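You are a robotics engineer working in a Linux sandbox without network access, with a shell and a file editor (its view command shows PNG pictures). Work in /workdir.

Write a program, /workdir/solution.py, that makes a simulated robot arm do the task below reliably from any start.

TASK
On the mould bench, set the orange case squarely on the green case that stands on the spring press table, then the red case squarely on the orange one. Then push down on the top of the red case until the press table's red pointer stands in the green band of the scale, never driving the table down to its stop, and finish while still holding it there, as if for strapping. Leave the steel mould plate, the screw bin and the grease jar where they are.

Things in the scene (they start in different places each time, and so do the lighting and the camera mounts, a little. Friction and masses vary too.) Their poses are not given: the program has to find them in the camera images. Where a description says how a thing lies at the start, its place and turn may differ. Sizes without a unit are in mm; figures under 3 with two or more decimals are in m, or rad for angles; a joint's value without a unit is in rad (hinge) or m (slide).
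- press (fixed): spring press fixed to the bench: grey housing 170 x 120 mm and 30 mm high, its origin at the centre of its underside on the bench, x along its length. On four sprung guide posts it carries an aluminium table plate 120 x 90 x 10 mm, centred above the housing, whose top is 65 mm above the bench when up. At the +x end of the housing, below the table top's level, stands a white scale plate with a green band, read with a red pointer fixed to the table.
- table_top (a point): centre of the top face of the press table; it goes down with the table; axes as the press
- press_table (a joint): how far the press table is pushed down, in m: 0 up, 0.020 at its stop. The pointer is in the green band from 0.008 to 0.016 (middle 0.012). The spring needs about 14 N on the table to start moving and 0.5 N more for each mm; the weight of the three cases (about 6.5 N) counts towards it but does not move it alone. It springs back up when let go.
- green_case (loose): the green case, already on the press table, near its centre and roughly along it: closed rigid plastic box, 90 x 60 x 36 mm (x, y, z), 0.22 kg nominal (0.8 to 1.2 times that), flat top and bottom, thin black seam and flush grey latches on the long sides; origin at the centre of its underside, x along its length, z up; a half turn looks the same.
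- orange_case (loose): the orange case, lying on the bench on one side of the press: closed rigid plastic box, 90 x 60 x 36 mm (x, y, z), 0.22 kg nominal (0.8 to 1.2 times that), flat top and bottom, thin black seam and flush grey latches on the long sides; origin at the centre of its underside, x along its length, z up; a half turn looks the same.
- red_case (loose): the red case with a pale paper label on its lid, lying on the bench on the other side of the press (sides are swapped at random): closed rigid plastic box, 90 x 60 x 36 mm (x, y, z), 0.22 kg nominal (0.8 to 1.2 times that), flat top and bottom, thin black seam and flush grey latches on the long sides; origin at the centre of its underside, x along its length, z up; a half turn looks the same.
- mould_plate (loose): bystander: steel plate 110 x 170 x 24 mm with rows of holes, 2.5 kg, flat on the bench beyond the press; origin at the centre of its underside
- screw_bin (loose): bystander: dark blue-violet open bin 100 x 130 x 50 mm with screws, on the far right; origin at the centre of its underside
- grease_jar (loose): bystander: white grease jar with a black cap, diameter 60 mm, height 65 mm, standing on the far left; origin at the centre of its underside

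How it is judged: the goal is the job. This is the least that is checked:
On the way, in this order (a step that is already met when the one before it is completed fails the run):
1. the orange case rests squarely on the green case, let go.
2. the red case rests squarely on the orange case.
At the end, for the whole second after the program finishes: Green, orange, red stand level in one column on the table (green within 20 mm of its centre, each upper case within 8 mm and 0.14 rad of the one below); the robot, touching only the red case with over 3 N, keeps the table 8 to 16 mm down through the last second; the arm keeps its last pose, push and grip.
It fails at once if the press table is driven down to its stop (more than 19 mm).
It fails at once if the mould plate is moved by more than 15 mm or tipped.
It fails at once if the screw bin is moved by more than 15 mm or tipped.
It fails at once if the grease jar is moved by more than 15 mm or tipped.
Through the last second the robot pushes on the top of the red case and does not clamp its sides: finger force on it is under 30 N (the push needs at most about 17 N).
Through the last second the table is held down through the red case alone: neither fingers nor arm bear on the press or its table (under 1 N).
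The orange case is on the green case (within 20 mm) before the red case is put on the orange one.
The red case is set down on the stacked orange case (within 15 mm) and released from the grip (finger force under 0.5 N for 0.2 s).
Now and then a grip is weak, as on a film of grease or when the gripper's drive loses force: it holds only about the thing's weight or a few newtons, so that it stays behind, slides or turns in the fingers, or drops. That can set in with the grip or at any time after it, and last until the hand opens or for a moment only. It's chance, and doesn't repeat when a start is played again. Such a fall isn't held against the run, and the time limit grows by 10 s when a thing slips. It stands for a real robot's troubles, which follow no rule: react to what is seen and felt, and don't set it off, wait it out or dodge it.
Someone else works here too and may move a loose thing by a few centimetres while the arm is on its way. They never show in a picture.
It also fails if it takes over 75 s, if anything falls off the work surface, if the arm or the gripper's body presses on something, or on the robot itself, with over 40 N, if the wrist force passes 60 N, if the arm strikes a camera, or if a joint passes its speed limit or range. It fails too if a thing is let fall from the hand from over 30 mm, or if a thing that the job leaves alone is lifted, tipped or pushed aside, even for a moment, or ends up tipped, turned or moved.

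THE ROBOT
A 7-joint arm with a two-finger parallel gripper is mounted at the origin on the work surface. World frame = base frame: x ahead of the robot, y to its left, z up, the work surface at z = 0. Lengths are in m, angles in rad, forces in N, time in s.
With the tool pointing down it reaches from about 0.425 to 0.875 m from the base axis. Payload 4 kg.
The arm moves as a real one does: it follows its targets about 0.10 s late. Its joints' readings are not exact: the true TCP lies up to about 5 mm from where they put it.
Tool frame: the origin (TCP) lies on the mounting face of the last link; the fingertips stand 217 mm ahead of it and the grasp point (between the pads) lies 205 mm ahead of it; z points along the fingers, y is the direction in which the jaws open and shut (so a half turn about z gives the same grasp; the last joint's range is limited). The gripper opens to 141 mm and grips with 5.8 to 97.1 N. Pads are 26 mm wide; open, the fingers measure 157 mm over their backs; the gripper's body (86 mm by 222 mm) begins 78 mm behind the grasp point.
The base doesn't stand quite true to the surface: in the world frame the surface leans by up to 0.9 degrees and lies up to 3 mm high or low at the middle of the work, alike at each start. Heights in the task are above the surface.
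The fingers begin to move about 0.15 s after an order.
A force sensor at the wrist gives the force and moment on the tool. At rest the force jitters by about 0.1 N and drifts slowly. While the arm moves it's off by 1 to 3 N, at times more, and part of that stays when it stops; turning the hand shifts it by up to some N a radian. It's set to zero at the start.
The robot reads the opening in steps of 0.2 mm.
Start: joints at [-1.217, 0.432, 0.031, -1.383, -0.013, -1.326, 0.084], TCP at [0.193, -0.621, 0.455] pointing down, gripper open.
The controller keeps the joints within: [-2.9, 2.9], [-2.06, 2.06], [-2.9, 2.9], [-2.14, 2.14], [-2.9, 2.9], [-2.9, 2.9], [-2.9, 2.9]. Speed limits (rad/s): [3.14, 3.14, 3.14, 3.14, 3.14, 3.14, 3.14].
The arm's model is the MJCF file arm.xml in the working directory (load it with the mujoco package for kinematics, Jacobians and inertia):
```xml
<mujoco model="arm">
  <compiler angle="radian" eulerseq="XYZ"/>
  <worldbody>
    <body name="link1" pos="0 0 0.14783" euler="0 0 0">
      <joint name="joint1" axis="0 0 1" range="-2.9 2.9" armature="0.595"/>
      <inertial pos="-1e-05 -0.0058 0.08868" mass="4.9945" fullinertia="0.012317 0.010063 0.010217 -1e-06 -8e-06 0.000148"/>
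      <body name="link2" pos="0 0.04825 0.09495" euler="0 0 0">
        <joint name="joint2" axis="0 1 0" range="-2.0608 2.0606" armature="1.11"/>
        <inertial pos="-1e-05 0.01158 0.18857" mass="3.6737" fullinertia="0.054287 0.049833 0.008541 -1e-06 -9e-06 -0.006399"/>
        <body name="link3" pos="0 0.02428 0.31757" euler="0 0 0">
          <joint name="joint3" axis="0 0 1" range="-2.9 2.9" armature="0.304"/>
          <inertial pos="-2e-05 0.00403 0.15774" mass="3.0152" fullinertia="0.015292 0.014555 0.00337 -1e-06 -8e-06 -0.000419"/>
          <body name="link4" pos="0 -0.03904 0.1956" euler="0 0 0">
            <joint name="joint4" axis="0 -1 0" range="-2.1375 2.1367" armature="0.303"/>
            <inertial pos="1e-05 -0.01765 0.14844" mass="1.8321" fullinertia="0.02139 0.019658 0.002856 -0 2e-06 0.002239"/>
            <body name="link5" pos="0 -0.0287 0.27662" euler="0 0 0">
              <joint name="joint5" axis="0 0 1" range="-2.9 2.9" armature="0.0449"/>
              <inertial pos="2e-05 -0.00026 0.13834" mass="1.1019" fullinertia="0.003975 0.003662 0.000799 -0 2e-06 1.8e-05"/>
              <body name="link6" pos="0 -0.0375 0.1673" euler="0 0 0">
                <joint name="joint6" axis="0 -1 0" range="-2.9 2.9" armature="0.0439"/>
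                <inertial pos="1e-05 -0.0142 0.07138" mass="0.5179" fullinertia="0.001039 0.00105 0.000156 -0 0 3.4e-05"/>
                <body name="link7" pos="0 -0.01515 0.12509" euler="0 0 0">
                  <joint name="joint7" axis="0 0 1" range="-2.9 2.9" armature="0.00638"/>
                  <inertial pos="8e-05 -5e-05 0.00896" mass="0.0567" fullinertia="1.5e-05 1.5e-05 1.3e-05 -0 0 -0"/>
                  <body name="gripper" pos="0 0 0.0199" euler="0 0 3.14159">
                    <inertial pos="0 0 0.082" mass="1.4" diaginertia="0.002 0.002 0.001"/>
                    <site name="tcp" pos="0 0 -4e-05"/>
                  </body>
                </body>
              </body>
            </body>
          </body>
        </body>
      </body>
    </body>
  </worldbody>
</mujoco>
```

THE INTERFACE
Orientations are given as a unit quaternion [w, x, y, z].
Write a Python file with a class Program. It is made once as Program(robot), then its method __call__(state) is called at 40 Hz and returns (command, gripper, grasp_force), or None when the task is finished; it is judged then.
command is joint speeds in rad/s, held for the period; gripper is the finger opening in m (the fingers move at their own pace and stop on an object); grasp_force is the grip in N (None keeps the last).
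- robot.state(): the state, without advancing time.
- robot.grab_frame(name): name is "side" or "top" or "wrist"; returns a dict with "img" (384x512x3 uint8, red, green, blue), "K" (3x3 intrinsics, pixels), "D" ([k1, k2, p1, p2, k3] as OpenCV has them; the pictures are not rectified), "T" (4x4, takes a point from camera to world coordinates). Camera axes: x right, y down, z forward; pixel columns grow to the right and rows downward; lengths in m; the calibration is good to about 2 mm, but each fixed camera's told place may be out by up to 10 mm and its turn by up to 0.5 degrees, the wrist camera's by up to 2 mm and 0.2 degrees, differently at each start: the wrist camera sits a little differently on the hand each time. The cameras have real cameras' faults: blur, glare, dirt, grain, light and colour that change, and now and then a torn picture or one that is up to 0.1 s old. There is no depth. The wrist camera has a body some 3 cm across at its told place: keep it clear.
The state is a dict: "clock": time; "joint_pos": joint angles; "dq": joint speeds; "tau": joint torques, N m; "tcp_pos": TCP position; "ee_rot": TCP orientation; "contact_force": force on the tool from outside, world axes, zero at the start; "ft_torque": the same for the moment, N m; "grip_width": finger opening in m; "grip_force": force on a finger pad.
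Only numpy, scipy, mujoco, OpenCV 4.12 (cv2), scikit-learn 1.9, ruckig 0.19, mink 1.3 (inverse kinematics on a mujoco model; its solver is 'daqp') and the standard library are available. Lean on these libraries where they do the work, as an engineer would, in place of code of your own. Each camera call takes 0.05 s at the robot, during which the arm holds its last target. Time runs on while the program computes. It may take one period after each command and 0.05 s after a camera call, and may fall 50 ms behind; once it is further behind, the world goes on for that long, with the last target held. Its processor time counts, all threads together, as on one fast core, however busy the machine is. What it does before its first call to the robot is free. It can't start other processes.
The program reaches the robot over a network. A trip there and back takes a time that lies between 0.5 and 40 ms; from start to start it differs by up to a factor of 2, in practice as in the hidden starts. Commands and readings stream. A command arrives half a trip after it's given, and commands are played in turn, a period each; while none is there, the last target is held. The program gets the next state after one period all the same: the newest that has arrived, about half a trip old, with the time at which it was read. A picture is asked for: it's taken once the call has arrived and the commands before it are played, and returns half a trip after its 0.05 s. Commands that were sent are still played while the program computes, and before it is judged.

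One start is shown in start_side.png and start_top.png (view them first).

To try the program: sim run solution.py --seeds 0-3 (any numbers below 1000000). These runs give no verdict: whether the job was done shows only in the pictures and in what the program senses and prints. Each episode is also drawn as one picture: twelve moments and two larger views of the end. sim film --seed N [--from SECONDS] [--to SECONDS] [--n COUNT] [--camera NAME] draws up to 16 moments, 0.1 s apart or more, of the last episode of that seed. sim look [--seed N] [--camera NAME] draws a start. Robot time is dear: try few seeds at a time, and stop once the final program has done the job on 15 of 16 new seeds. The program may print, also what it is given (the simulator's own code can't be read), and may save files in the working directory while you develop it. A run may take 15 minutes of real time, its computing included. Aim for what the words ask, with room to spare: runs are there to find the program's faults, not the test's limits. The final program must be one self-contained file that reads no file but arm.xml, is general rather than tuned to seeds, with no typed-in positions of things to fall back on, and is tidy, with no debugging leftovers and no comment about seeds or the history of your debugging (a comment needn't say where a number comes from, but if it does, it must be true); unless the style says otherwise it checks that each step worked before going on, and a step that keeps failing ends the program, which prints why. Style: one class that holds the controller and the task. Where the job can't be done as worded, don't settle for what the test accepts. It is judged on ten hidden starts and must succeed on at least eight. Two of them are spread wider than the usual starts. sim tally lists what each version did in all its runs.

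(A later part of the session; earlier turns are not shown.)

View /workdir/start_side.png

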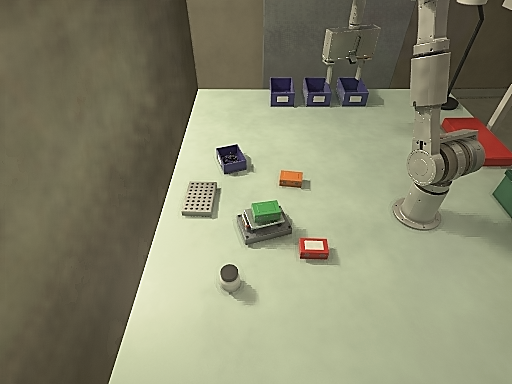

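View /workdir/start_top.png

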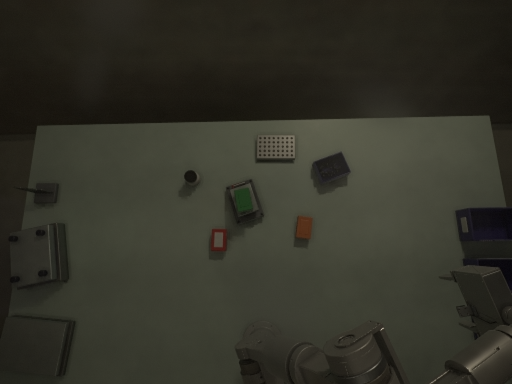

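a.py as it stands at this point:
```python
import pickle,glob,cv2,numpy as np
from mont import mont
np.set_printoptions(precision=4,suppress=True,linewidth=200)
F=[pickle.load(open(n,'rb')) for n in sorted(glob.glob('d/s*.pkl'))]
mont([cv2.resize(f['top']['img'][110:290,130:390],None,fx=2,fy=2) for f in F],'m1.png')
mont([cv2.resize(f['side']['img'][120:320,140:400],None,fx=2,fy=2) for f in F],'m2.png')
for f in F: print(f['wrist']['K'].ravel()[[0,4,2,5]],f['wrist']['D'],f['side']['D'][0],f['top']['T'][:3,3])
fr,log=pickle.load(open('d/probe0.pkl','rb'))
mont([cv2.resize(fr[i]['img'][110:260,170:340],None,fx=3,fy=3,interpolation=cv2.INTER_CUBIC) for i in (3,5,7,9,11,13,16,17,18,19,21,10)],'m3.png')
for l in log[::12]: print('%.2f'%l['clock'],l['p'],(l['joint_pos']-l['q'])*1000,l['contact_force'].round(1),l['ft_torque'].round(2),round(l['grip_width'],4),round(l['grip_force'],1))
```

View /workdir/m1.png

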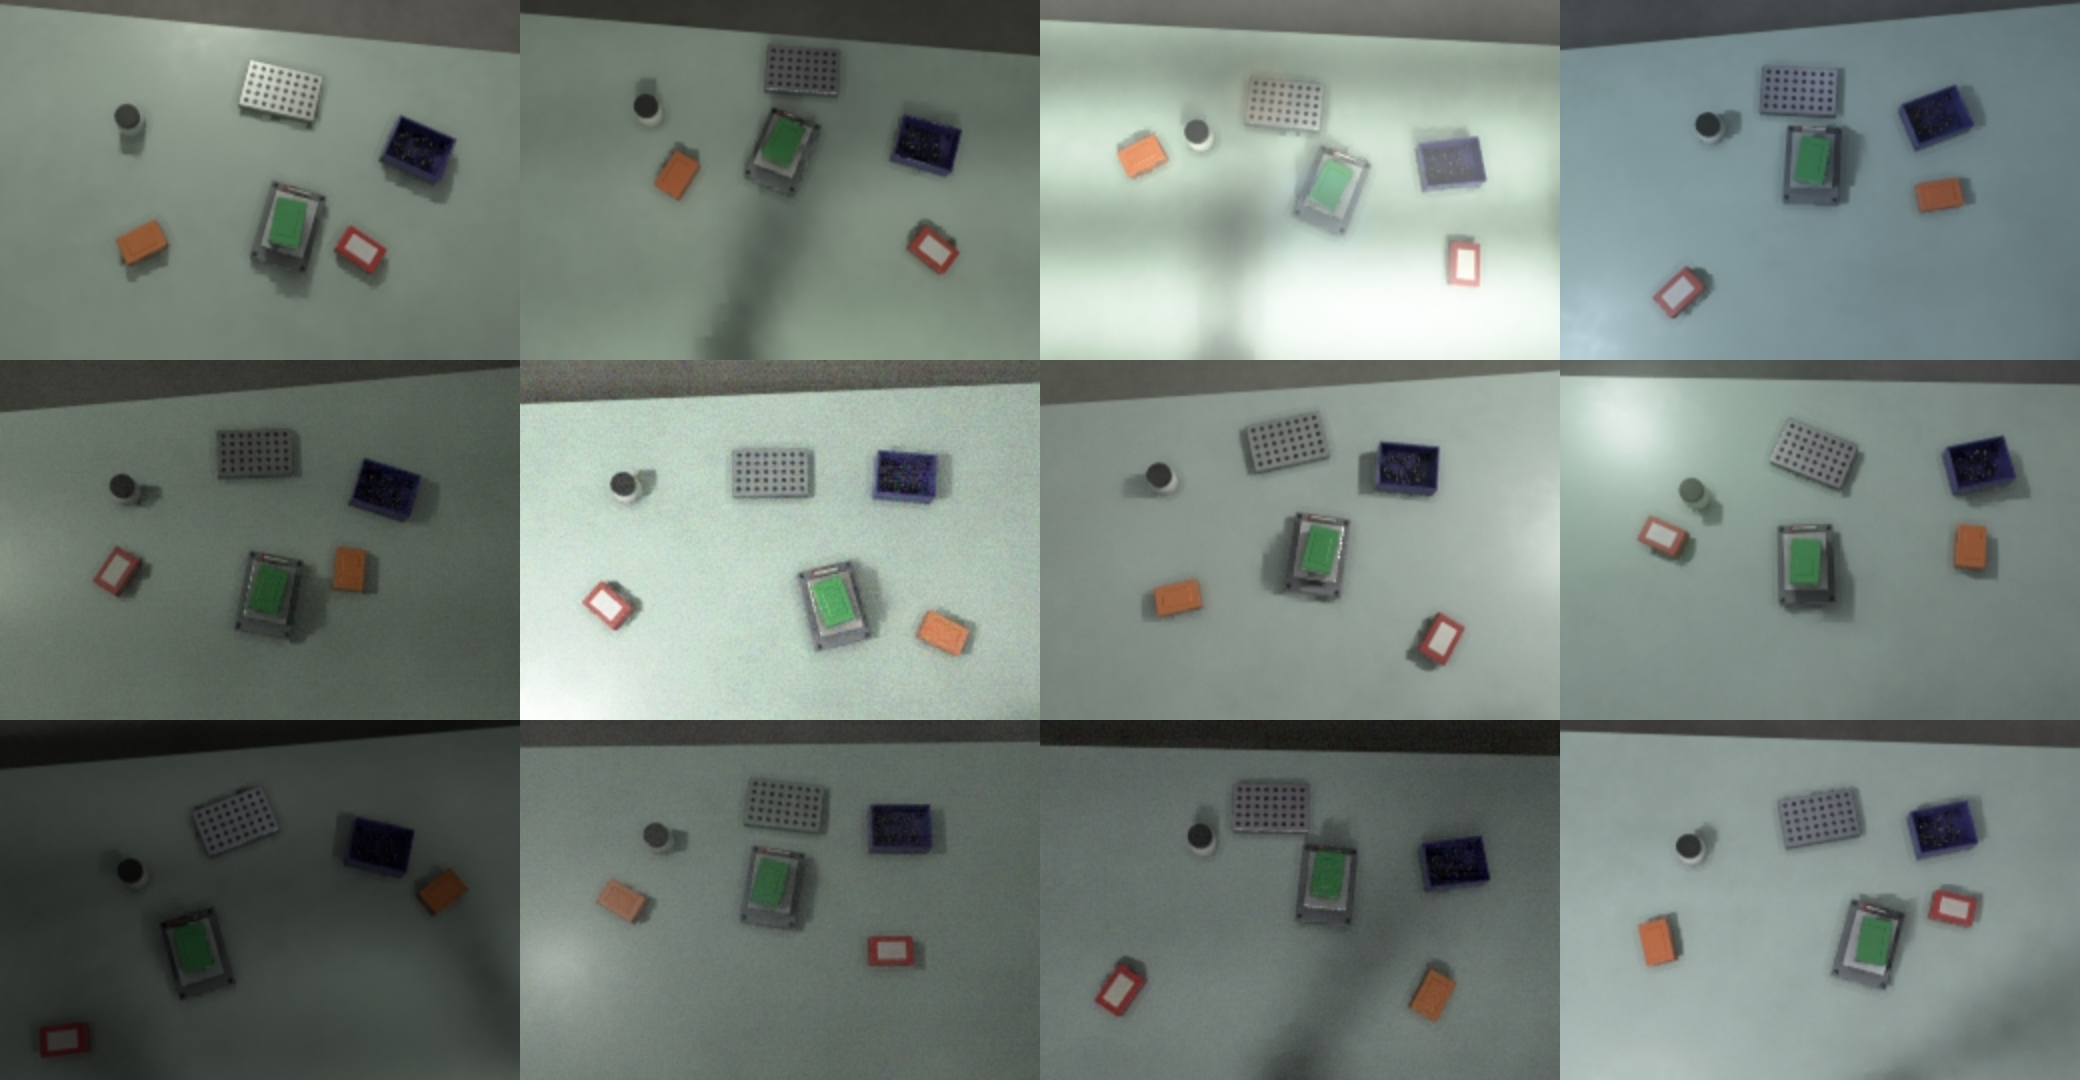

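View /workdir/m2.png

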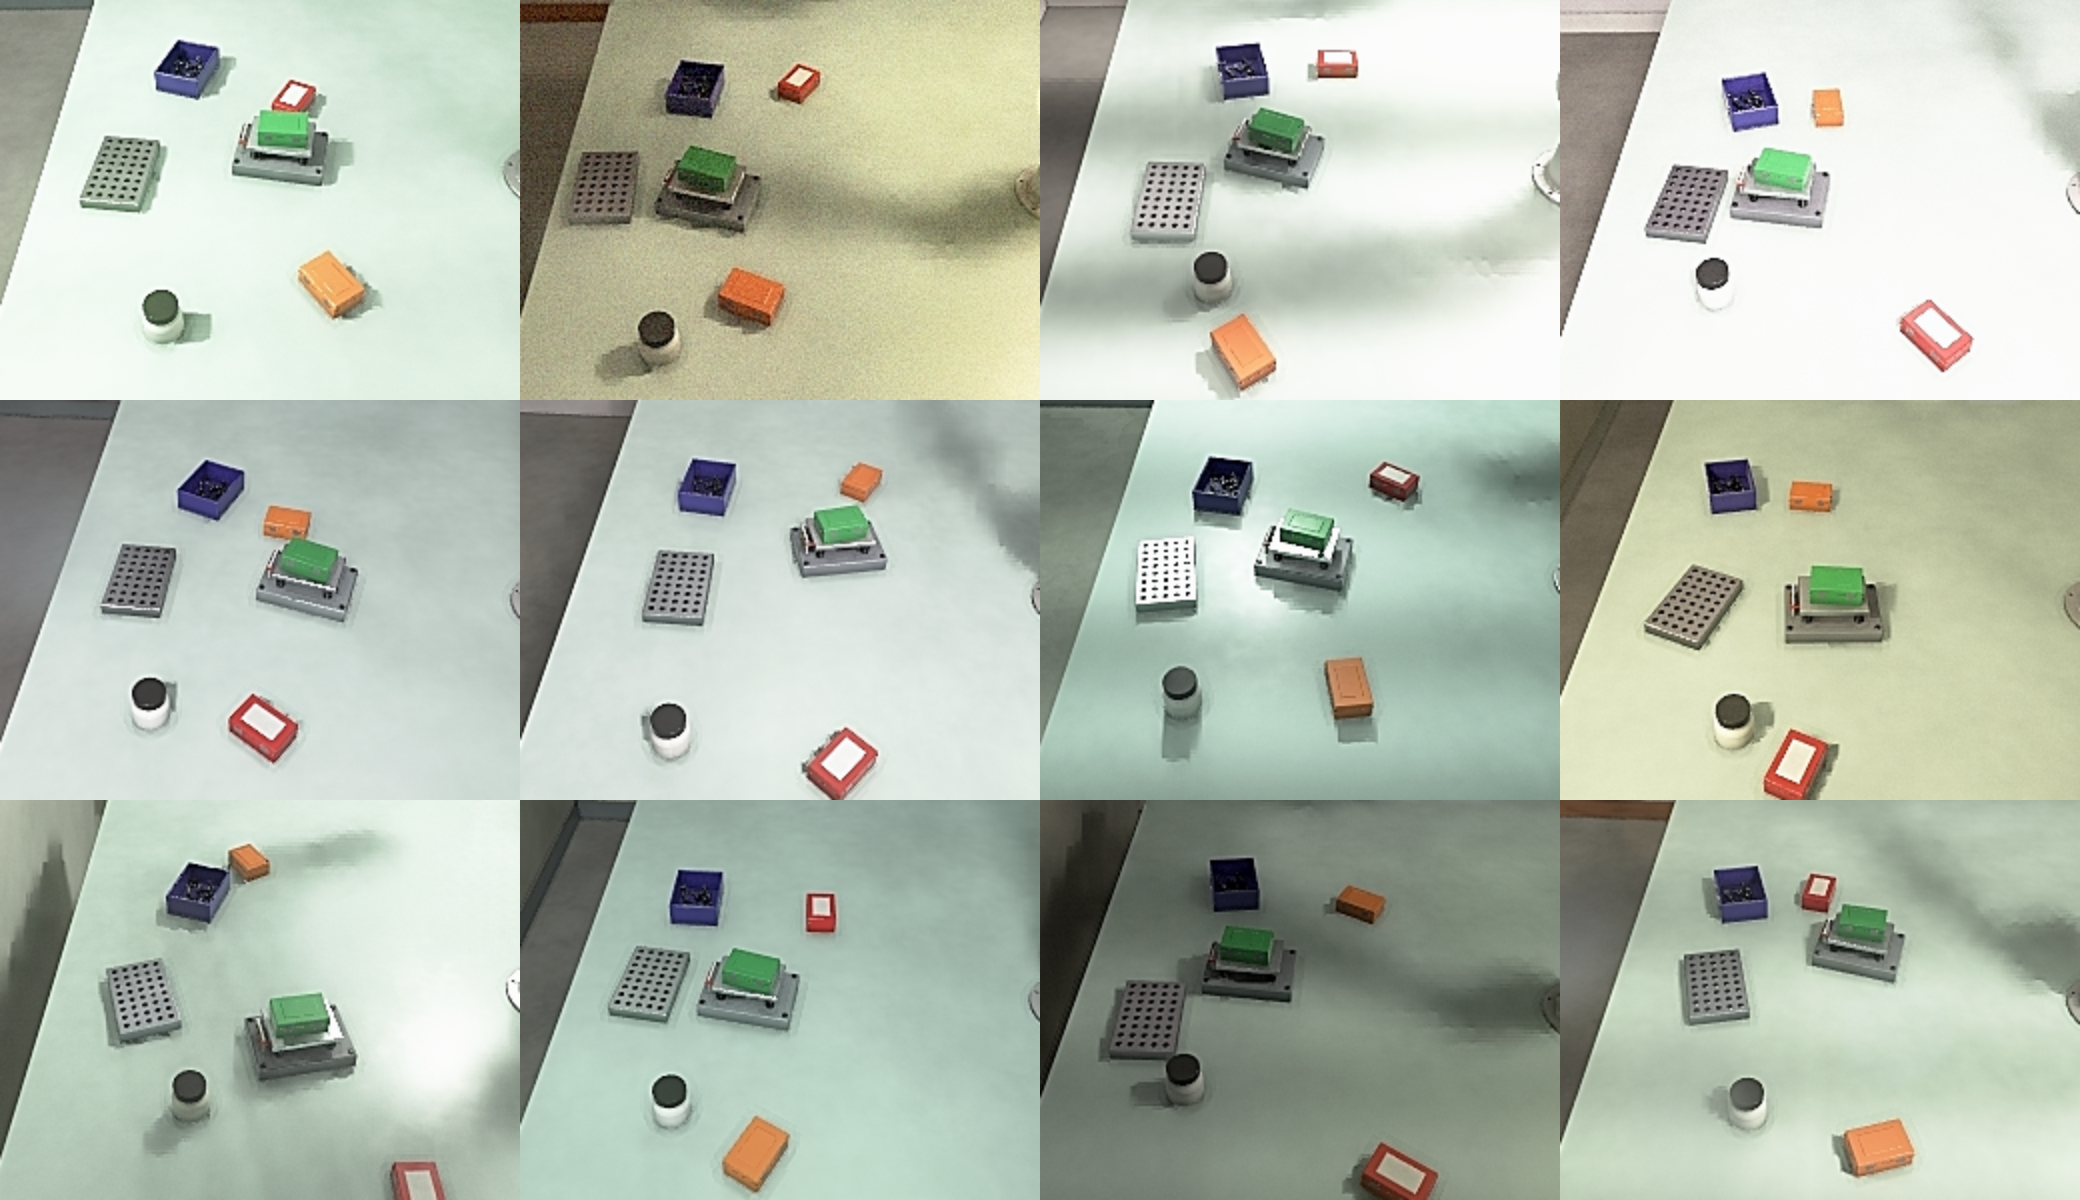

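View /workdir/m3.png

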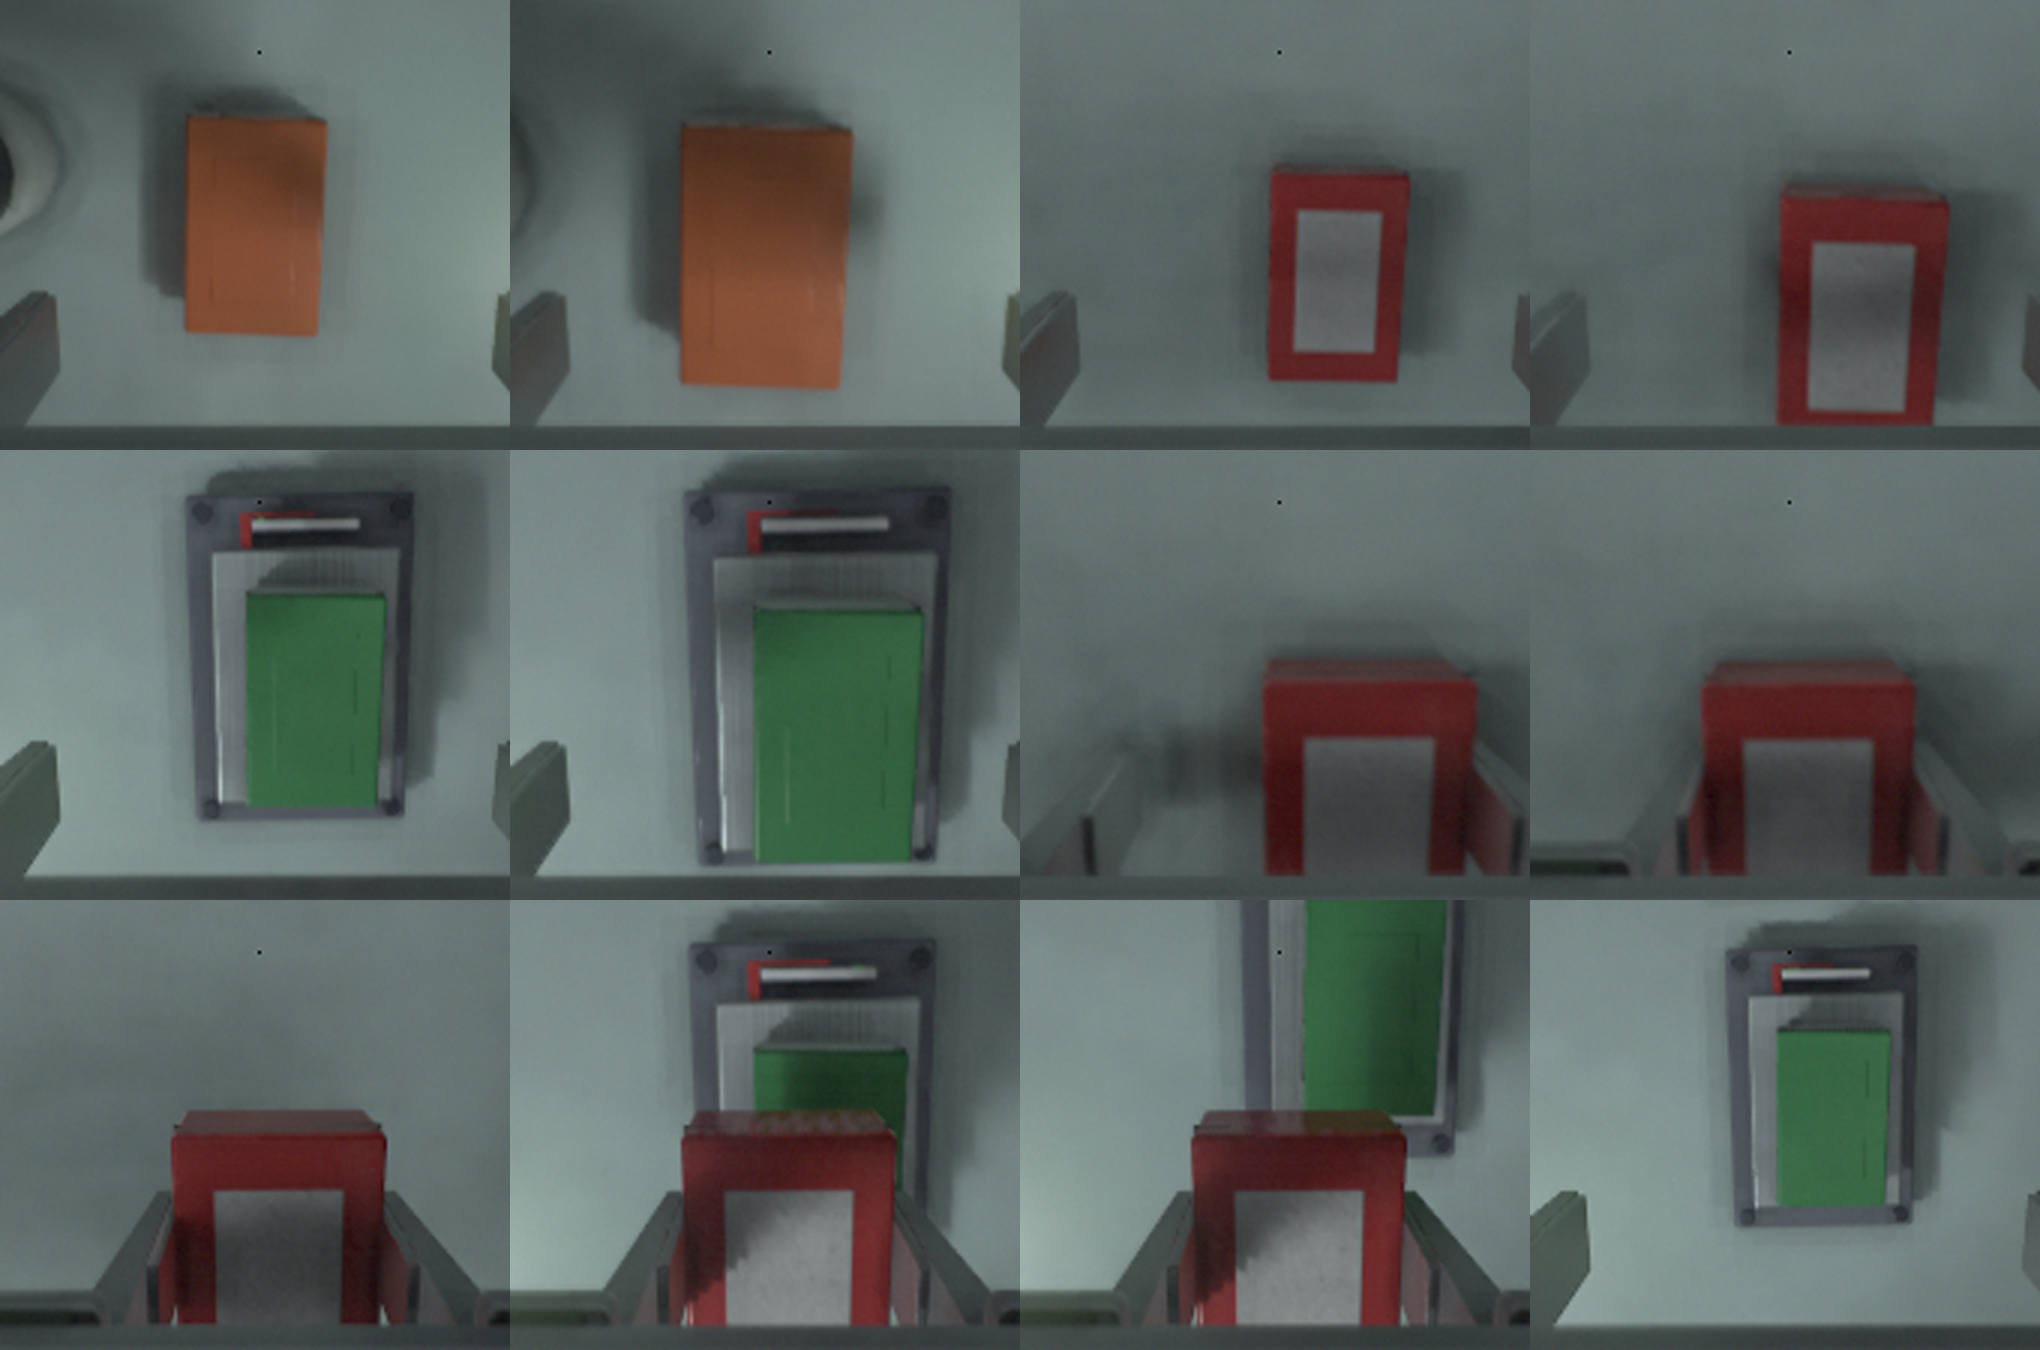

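```bash
cd /workdir; cat > a.py <<'E'
import pickle,glob,cv2,numpy as np
from scipy.spatial.transform import Rotation as Ro
np.set_printoptions(precision=4,suppress=True,linewidth=200)
F=[pickle.load(open(n,'rb')) for n in sorted(glob.glob('d/s*.pkl'))]+[pickle.load(open('d/p0.pkl','rb'))]
fr,log=pickle.load(open('d/probe0.pkl','rb'))
def mount(f,st):
    T=np.eye(4);T[:3,:3]=Ro.from_quat(st['ee_rot'],scalar_first=True).as_matrix();T[:3,3]=st['tcp_pos'];M=np.linalg.inv(T)@f['T'];return M[:3,3],M[:3,2],M[:3,0]
for f in F[:-1]: print(*mount(f['wrist'],f['st']),f['st']['clock'],f['st']['joint_pos'])
for f in fr:
    if f['name']=='wrist': print(*mount(f,f['st']))
for l in log[:10]: print(l['clock'],l['joint_pos'],l['q'])
def stats(f):
    r,t=np.meshgrid(np.linspace(.35,.85,20),np.linspace(-.9,.9,40)); P=np.c_[(r*np.cos(t)).ravel(),(r*np.sin(t)).ravel(),0*r.ravel()]
    c=(P-f['T'][:3,3])@f['T'][:3,:3]; uv=(c[:,:2]/c[:,2:]*f['K'][[0,1],[0,1]]+f['K'][:2,2]).astype(int)
    ok=(uv>=0).all(1)&(uv[:,0]<512)&(uv[:,1]<(245 if f['K'][0,0]<250 else 384)); uv=uv[ok]
    b=np.median(f['img'][uv[:,1],uv[:,0]],0)
    im=cv2.GaussianBlur(f['img'].astype(np.float32),(0,0),.8)/b.astype(np.float32)
    h=cv2.cvtColor(im,cv2.COLOR_RGB2HSV); H=(h[...,0]+60)%360-60
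    roi=np.zeros((384,512),np.uint8); cv2.fillConvexPoly(roi,cv2.convexHull(uv.astype(np.int32)),1)
    out=[]
    for lo,hi in((-40,50),(80,170),(210,290)):
        n,l,s,_=cv2.connectedComponentsWithStats(((H>lo)&(H<hi)&(h[...,1]>.22)&(roi>0)).astype(np.uint8))
        for i in range(1,n):
            if s[i,4]>90: out.append('H%s S%.2f V%.2f'%(np.percentile(H[l==i],[10,50,90]).round().astype(int),np.median(h[...,1][l==i]),np.median(h[...,2][l==i])))
    print(b,' | '.join(out))
for n in('top','side'):
    print(n)
    for f in F: stats(f[n])
for f in fr[2:]: stats(f)
E
python a.py
```

```text
[ 0.0741 -0.0077  0.0204] [-0.236   0.0004  0.9717] [-0.      1.     -0.0004] 0.1667 [-1.2202  0.4325  0.0342 -1.3881 -0.0098 -1.3237  0.0854]
[ 0.0741 -0.0077  0.0204] [-0.236   0.0004  0.9717] [-0.      1.     -0.0004] 0.175 [-1.2202  0.4325  0.0342 -1.3881 -0.0098 -1.3237  0.0854]
[ 0.0741 -0.0077  0.0204] [-0.236   0.0004  0.9717] [-0.      1.     -0.0004] 0.175 [-1.2202  0.4325  0.0342 -1.3881 -0.0098 -1.3237  0.0854]
[ 0.0741 -0.0077  0.0204] [-0.236   0.0004  0.9717] [-0.      1.     -0.0004] 0.1667 [-1.2202  0.4325  0.0342 -1.3881 -0.0098 -1.3237  0.0854]
[ 0.0741 -0.0077  0.0204] [-0.236   0.0004  0.9717] [-0.      1.     -0.0004] 0.1667 [-1.2202  0.4325  0.0342 -1.3881 -0.0098 -1.3237  0.0854]
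[ 0.0741 -0.0077  0.0204] [-0.236   0.0004  0.9717] [-0.      1.     -0.0004] 0.1667 [-1.2202  0.4325  0.0342 -1.3881 -0.0098 -1.3237  0.0854]
[ 0.0741 -0.0077  0.0204] [-0.236   0.0004  0.9717] [-0.      1.     -0.0004] 0.1667 [-1.2202  0.4325  0.0342 -1.3881 -0.0098 -1.3237  0.0854]
[ 0.0741 -0.0077  0.0204] [-0.236   0.0004  0.9717] [-0.      1.     -0.0004] 0.1667 [-1.2202  0.4325  0.0342 -1.3881 -0.0098 -1.3237  0.0854]
[ 0.0741 -0.0077  0.0204] [-0.236   0.0004  0.9717] [-0.      1.     -0.0004] 0.175 [-1.2202  0.4325  0.0342 -1.3881 -0.0098 -1.3237  0.0854]
[ 0.0741 -0.0077  0.0204] [-0.236   0.0004  0.9717] [-0.      1.     -0.0004] 0.1667 [-1.2202  0.4325  0.0342 -1.3881 -0.0098 -1.3237  0.0854]
[ 0.0741 -0.0077  0.0204] [-0.236   0.0004  0.9717] [-0.0001  1.     -0.0004] 0.175 [-1.2202  0.4325  0.0342 -1.3881 -0.0098 -1.3237  0.0854]
[ 0.0741 -0.0077  0.0204] [-0.236   0.0004  0.9717] [-0.      1.     -0.0004] 0.1667 [-1.2202  0.4325  0.0342 -1.3881 -0.0098 -1.3237  0.0854]
[ 0.0739 -0.0077  0.0204] [-0.2362  0.0004  0.9717] [ 0.0002  1.     -0.0004]
[ 0.0741 -0.0077  0.0203] [-0.2361  0.0003  0.9717] [-0.0001  1.     -0.0003]
[ 0.0741 -0.0077  0.0203] [-0.2361  0.0003  0.9717] [-0.0001  1.     -0.0003]
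[ 0.0741 -0.0077  0.0204] [-0.236   0.0004  0.9717] [-0.0001  1.     -0.0004]
[ 0.0746 -0.0078  0.0203] [-0.236   0.0009  0.9718] [ 0.0012  1.     -0.0006]
[ 0.0741 -0.0077  0.0203] [-0.236   0.0005  0.9718] [-0.0001  1.     -0.0006]
[ 0.0741 -0.0077  0.0203] [-0.236   0.0005  0.9718] [-0.      1.     -0.0005]
[ 0.0742 -0.0077  0.0204] [-0.236   0.0004  0.9717] [ 0.0001  1.     -0.0004]
[ 0.0741 -0.0077  0.0203] [-0.2359  0.0005  0.9718] [-0.0004  1.     -0.0006]
[ 0.0741 -0.0077  0.0203] [-0.236   0.0004  0.9718] [-0.0001  1.     -0.0004]
[ 0.0741 -0.0077  0.0203] [-0.236   0.0004  0.9718] [-0.0001  1.     -0.0004]
[ 0.0741 -0.0077  0.0204] [-0.236   0.0004  0.9717] [-0.0001  1.     -0.0004]
[ 0.074  -0.0077  0.0203] [-0.236   0.0003  0.9718] [-0.0002  1.     -0.0004]
[ 0.0741 -0.0077  0.0204] [-0.236   0.0004  0.9717] [-0.0001  1.     -0.0004]
[ 0.0743 -0.0078  0.0206] [-0.2361  0.0002  0.9717] [ 0.0004  1.     -0.0001]
[ 0.0741 -0.0077  0.0203] [-0.2359  0.0004  0.9718] [-0.0001  1.     -0.0005]
[ 0.0741 -0.0077  0.0205] [-0.2361  0.0004  0.9717] [-0.0001  1.     -0.0004]
0.0 [-1.2202  0.4325  0.0342 -1.3881 -0.0098 -1.3237  0.0854] [-1.1944  0.4363  0.     -1.385  -0.     -1.3203  0.0777]
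0.1417 [-1.2202  0.4325  0.0342 -1.3881 -0.0098 -1.3237  0.0854] [-1.1942  0.4363  0.     -1.385  -0.     -1.3203  0.0779]
0.1667 [-1.2193  0.4326  0.0328 -1.388  -0.0094 -1.3234  0.0852] [-1.1936  0.4363  0.     -1.3851 -0.     -1.3202  0.0786]
0.1917 [-1.214   0.4328  0.0254 -1.3882 -0.0089 -1.3231  0.0837] [-1.1924  0.4363  0.     -1.3851 -0.     -1.3202  0.0799]
0.2167 [-1.2081  0.4325  0.0175 -1.3883 -0.0072 -1.3243  0.0821] [-1.1905  0.4362  0.     -1.3851 -0.     -1.3202  0.082 ]
0.2417 [-1.2031  0.4322  0.0113 -1.3876 -0.0059 -1.3271  0.0809] [-1.1877  0.4362  0.     -1.3852 -0.     -1.3202  0.0852]
0.2667 [-1.1992  0.4322  0.0069 -1.3874 -0.0049 -1.3275  0.0805] [-1.1839  0.4361  0.     -1.3853 -0.     -1.3202  0.0894]
0.2917 [-1.1963  0.4326  0.004  -1.3869 -0.0042 -1.3267  0.0805] [-1.179   0.436   0.     -1.3855 -0.     -1.3201  0.0948]
0.3167 [-1.1935  0.4326  0.0019 -1.3867 -0.0039 -1.3253  0.0807] [-1.1732  0.4358  0.     -1.3857 -0.     -1.3201  0.1013]
0.3417 [-1.1904  0.4325  0.0002 -1.3862 -0.0039 -1.3247  0.0825] [-1.1663  0.4357  0.     -1.3859 -0.     -1.32    0.1089]
top
[119. 131. 119.] H[17 18 18] S0.59 V1.15 | H[-4 -1  0] S0.45 V0.98 | H[129 130 130] S0.40 V0.83 | H[243 247 250] S0.42 V0.32
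[116. 128. 116.] H[14 15 16] S0.61 V1.13 | H[-1  2  5] S0.43 V0.98 | H[127 129 130] S0.43 V0.63 | H[245 247 249] S0.43 V0.33
[189. 205. 190.] H[14 15 16] S0.50 V1.21 | H[-8 -7 -5] S0.26 V1.07 | H[139 149 152] S0.23 V0.90
[116. 136. 140.] H[13 14 15] S0.61 V1.09 | H[-1  0  2] S0.33 V1.14 | H[132 132 133] S0.42 V0.81 | H[245 248 255] S0.38 V0.40
[87. 96. 87.] H[-2  0  3] S0.37 V1.08 | H[18 19 21] S0.64 V1.14 | H[125 129 132] S0.42 V0.73 | H[238 246 255] S0.48 V0.33
[185. 202. 189.] H[-5 -3  1] S0.34 V0.99 | H[13 16 17] S0.52 V1.07 | H[125 129 132] S0.39 V0.80 | H[238 249 258] S0.38 V0.39
[137. 148. 140.] H[16 17 18] S0.58 V1.10 | H[-1  0  1] S0.39 V0.97 | H[128 130 131] S0.40 V0.82 | H[239 245 250] S0.36 V0.38
[125. 139. 133.] H[ 3  6 15] S0.33 V1.10 | H[15 16 17] S0.59 V1.08 | H[128 129 130] S0.41 V0.85 | H[244 248 251] S0.42 V0.32
[51. 57. 53.] H[17 18 19] S0.68 V1.06 | H[-1  0  2] S0.51 V0.72 | H[129 130 131] S0.50 V0.79 | H[244 246 249] S0.57 V0.26
[ 99.5 109.  102. ] H[11 13 15] S0.41 V1.33 | H[-4 -1  2] S0.41 V0.93 | H[127 131 136] S0.36 V0.79 | H[242 252 261] S0.36 V0.40
[100. 109. 104.] H[-3  0  3] S0.46 V1.02 | H[16 18 19] S0.59 V1.22 | H[126 129 132] S0.42 V0.77 | H[237 246 255] S0.49 V0.29
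[143. 156. 153.] H[-1  0  1] S0.41 V0.86 | H[15 16 16] S0.59 V1.20 | H[129 130 131] S0.38 V0.72 | H[245 248 250] S0.42 V0.38
[131. 146. 140.] H[-2 -1  0] S0.27 V1.04 | H[17 18 18] S0.57 V1.07 | H[246 248 250] S0.40 V0.38
side
[226. 241. 228.] H[-1  3 15] S0.45 V0.80 | H[24 26 28] S0.54 V1.05 | H[128 130 131] S0.43 V0.84 | H[233 240 245] S0.40 V0.51
[190. 187. 150.] H[ 2  7 15] S0.55 V0.83 | H[14 16 18] S0.61 V1.08 | H[108 122 129] S0.39 V0.59 | H[243 250 257] S0.42 V0.30
[220. 227. 217.] H[ 3  8 15] S0.42 V0.79 | H[18 21 25] S0.51 V1.10 | H[126 129 129] S0.38 V0.60 | H[241 247 250] S0.34 V0.42
[248. 249. 246.] H[24 26 28] S0.53 V0.98 | H[0 2 4] S0.39 V0.90 | H[128 130 130] S0.42 V0.89 | H[245 248 250] S0.45 V0.59
[193. 205. 199.] H[19 19 20] S0.57 V1.04 | H[-2  0  0] S0.53 V0.91 | H[129 130 131] S0.40 V0.71 | H[243 247 249] S0.50 V0.49
[209.  220.5 213. ] H[17 18 19] S0.60 V0.94 | H[-1  0  3] S0.48 V0.89 | H[128 130 130] S0.39 V0.79 | H[245 247 249] S0.46 V0.48
[173. 199. 185.] H[-1  1  5] S0.46 V0.50 | H[16 17 21] S0.54 V1.04 | H[129 131 133] S0.37 V0.40 | H[235 242 251] S0.41 V0.30
[202. 206. 169.] H[18 19 21] S0.58 V1.01 | H[-1  2  5] S0.57 V0.93 | H[125 128 129] S0.44 V0.81 | H[247 248 252] S0.45 V0.53
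[180. 198. 182.] H[18 19 21] S0.53 V0.96 | H[-2 -1  1] S0.41 V0.85 | H[127 129 130] S0.28 V0.85 | H[245 249 253] S0.32 V0.40
[172. 193. 182.] H[-2  0  1] S0.54 V0.90 | H[20 20 23] S0.63 V1.24 | H[131 131 133] S0.43 V0.73 | H[241 246 250] S0.50 V0.47
[119. 129. 116.] H[18 20 22] S0.64 V1.03 | H[ 5  7 22] S0.58 V1.03 | H[129 130 131] S0.46 V0.65 | H[240 245 249] S0.54 V0.24
[189.  203.5 183. ] H[0 1 4] S0.49 V0.73 | H[16 18 18] S0.54 V1.21 | H[129 130 131] S0.37 V0.64 | H[244 248 251] S0.42 V0.46
[206. 220. 200.] H[20 21 22] S0.61 V1.02 | H[0 3 7] S0.50 V0.97 | H[126 129 129] S0.42 V0.75 | H[244 248 251] S0.47 V0.50
[100. 113. 112.] H[15 16 17] S0.64 V1.24
[101. 114. 113.] H[15 16 17] S0.64 V1.17
[101.  114.  112.5] H[15 16 17] S0.64 V1.17
[101. 113. 113.] H[15 16 17] S0.63 V1.13
[ 96. 109. 108.] H[-2 -1  0] S0.61 V1.02 | H[241 247 251] S0.47 V0.40
[ 95. 107. 106.] H[-2 -1  0] S0.64 V0.96 | H[240 244 249] S0.42 V0.54
[ 94.  107.  106.5] H[-2 -1  0] S0.64 V0.97 | H[242 245 250] S0.41 V0.54
[ 95. 108. 107.] H[-2 -1  0] S0.64 V0.90 | H[241 244 248] S0.43 V0.50
[105. 117. 117.] H[15 16 17] S0.57 V1.25 | H[-12  -3   1] S0.37 V0.77 | H[127 129 130] S0.38 V0.88 | H[238 245 249] S0.45 V0.41
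[ 97. 107. 106.] H[14 16 17] S0.57 V1.27 | H[-13  -4  -1] S0.39 V0.82 | H[129 131 132] S0.40 V0.92 | H[237 243 248] S0.47 V0.43
[ 95. 106. 106.] H[15 16 17] S0.58 V1.30 | H[-11  -3   0] S0.41 V0.84 | H[127 129 130] S0.39 V0.93 | H[238 245 249] S0.47 V0.43
[88.5 97.  94. ] H[14 16 17] S0.58 V1.31 | H[-19  -8  -3] S0.39 V0.85 | H[132 133 135] S0.41 V1.00 | H[237 243 248] S0.47 V0.45
[167.5 185.  167. ] H[-2  1  4] S0.52 V0.76 | H[17 17 19] S0.62 V1.20 | H[128 129 131] S0.40 V0.67 | H[240 245 247] S0.48 V0.36
[ 92. 105. 103.] H[17 18 19] S0.61 V1.26 | H[-2 -1  0] S0.44 V0.93 | H[128 129 130] S0.34 V0.80 | H[241 244 246] S0.43 V0.37
[ 95. 109. 108.] H[-3 -1  1] S0.62 V0.77
[ 96. 109. 108.] H[-3 -1  1] S0.61 V0.79
[ 99. 112. 111.] H[-3 -1  0] S0.63 V0.80 | H[241 246 250] S0.45 V0.48
[ 98.  105.  105.5] H[17 18 19] S0.58 V1.25 | H[-9 -3 -1] S0.44 V0.84 | H[-4 -1  5] S0.56 V0.75 | H[124 130 133] S0.42 V0.55 | H[234 242 247] S0.47 V0.44
[165.  183.5 165. ] H[-4  1 10] S0.52 V0.82 | H[16 17 19] S0.63 V1.25 | H[120 129 131] S0.38 V0.55 | H[243 246 251] S0.46 V0.36
[101. 113. 111.] H[15 16 17] S0.61 V1.20 | H[-14  -5  -1] S0.42 V0.85 | H[-5 -2  2] S0.58 V0.71 | H[128 130 132] S0.39 V0.72 | H[239 245 249] S0.48 V0.39
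[169.  185.  166.5] H[-3  1  4] S0.51 V0.58 | H[-3  0  2] S0.52 V0.88 | H[17 17 19] S0.62 V1.20 | H[129 130 132] S0.43 V0.61 | H[240 244 247] S0.46 V0.35
```

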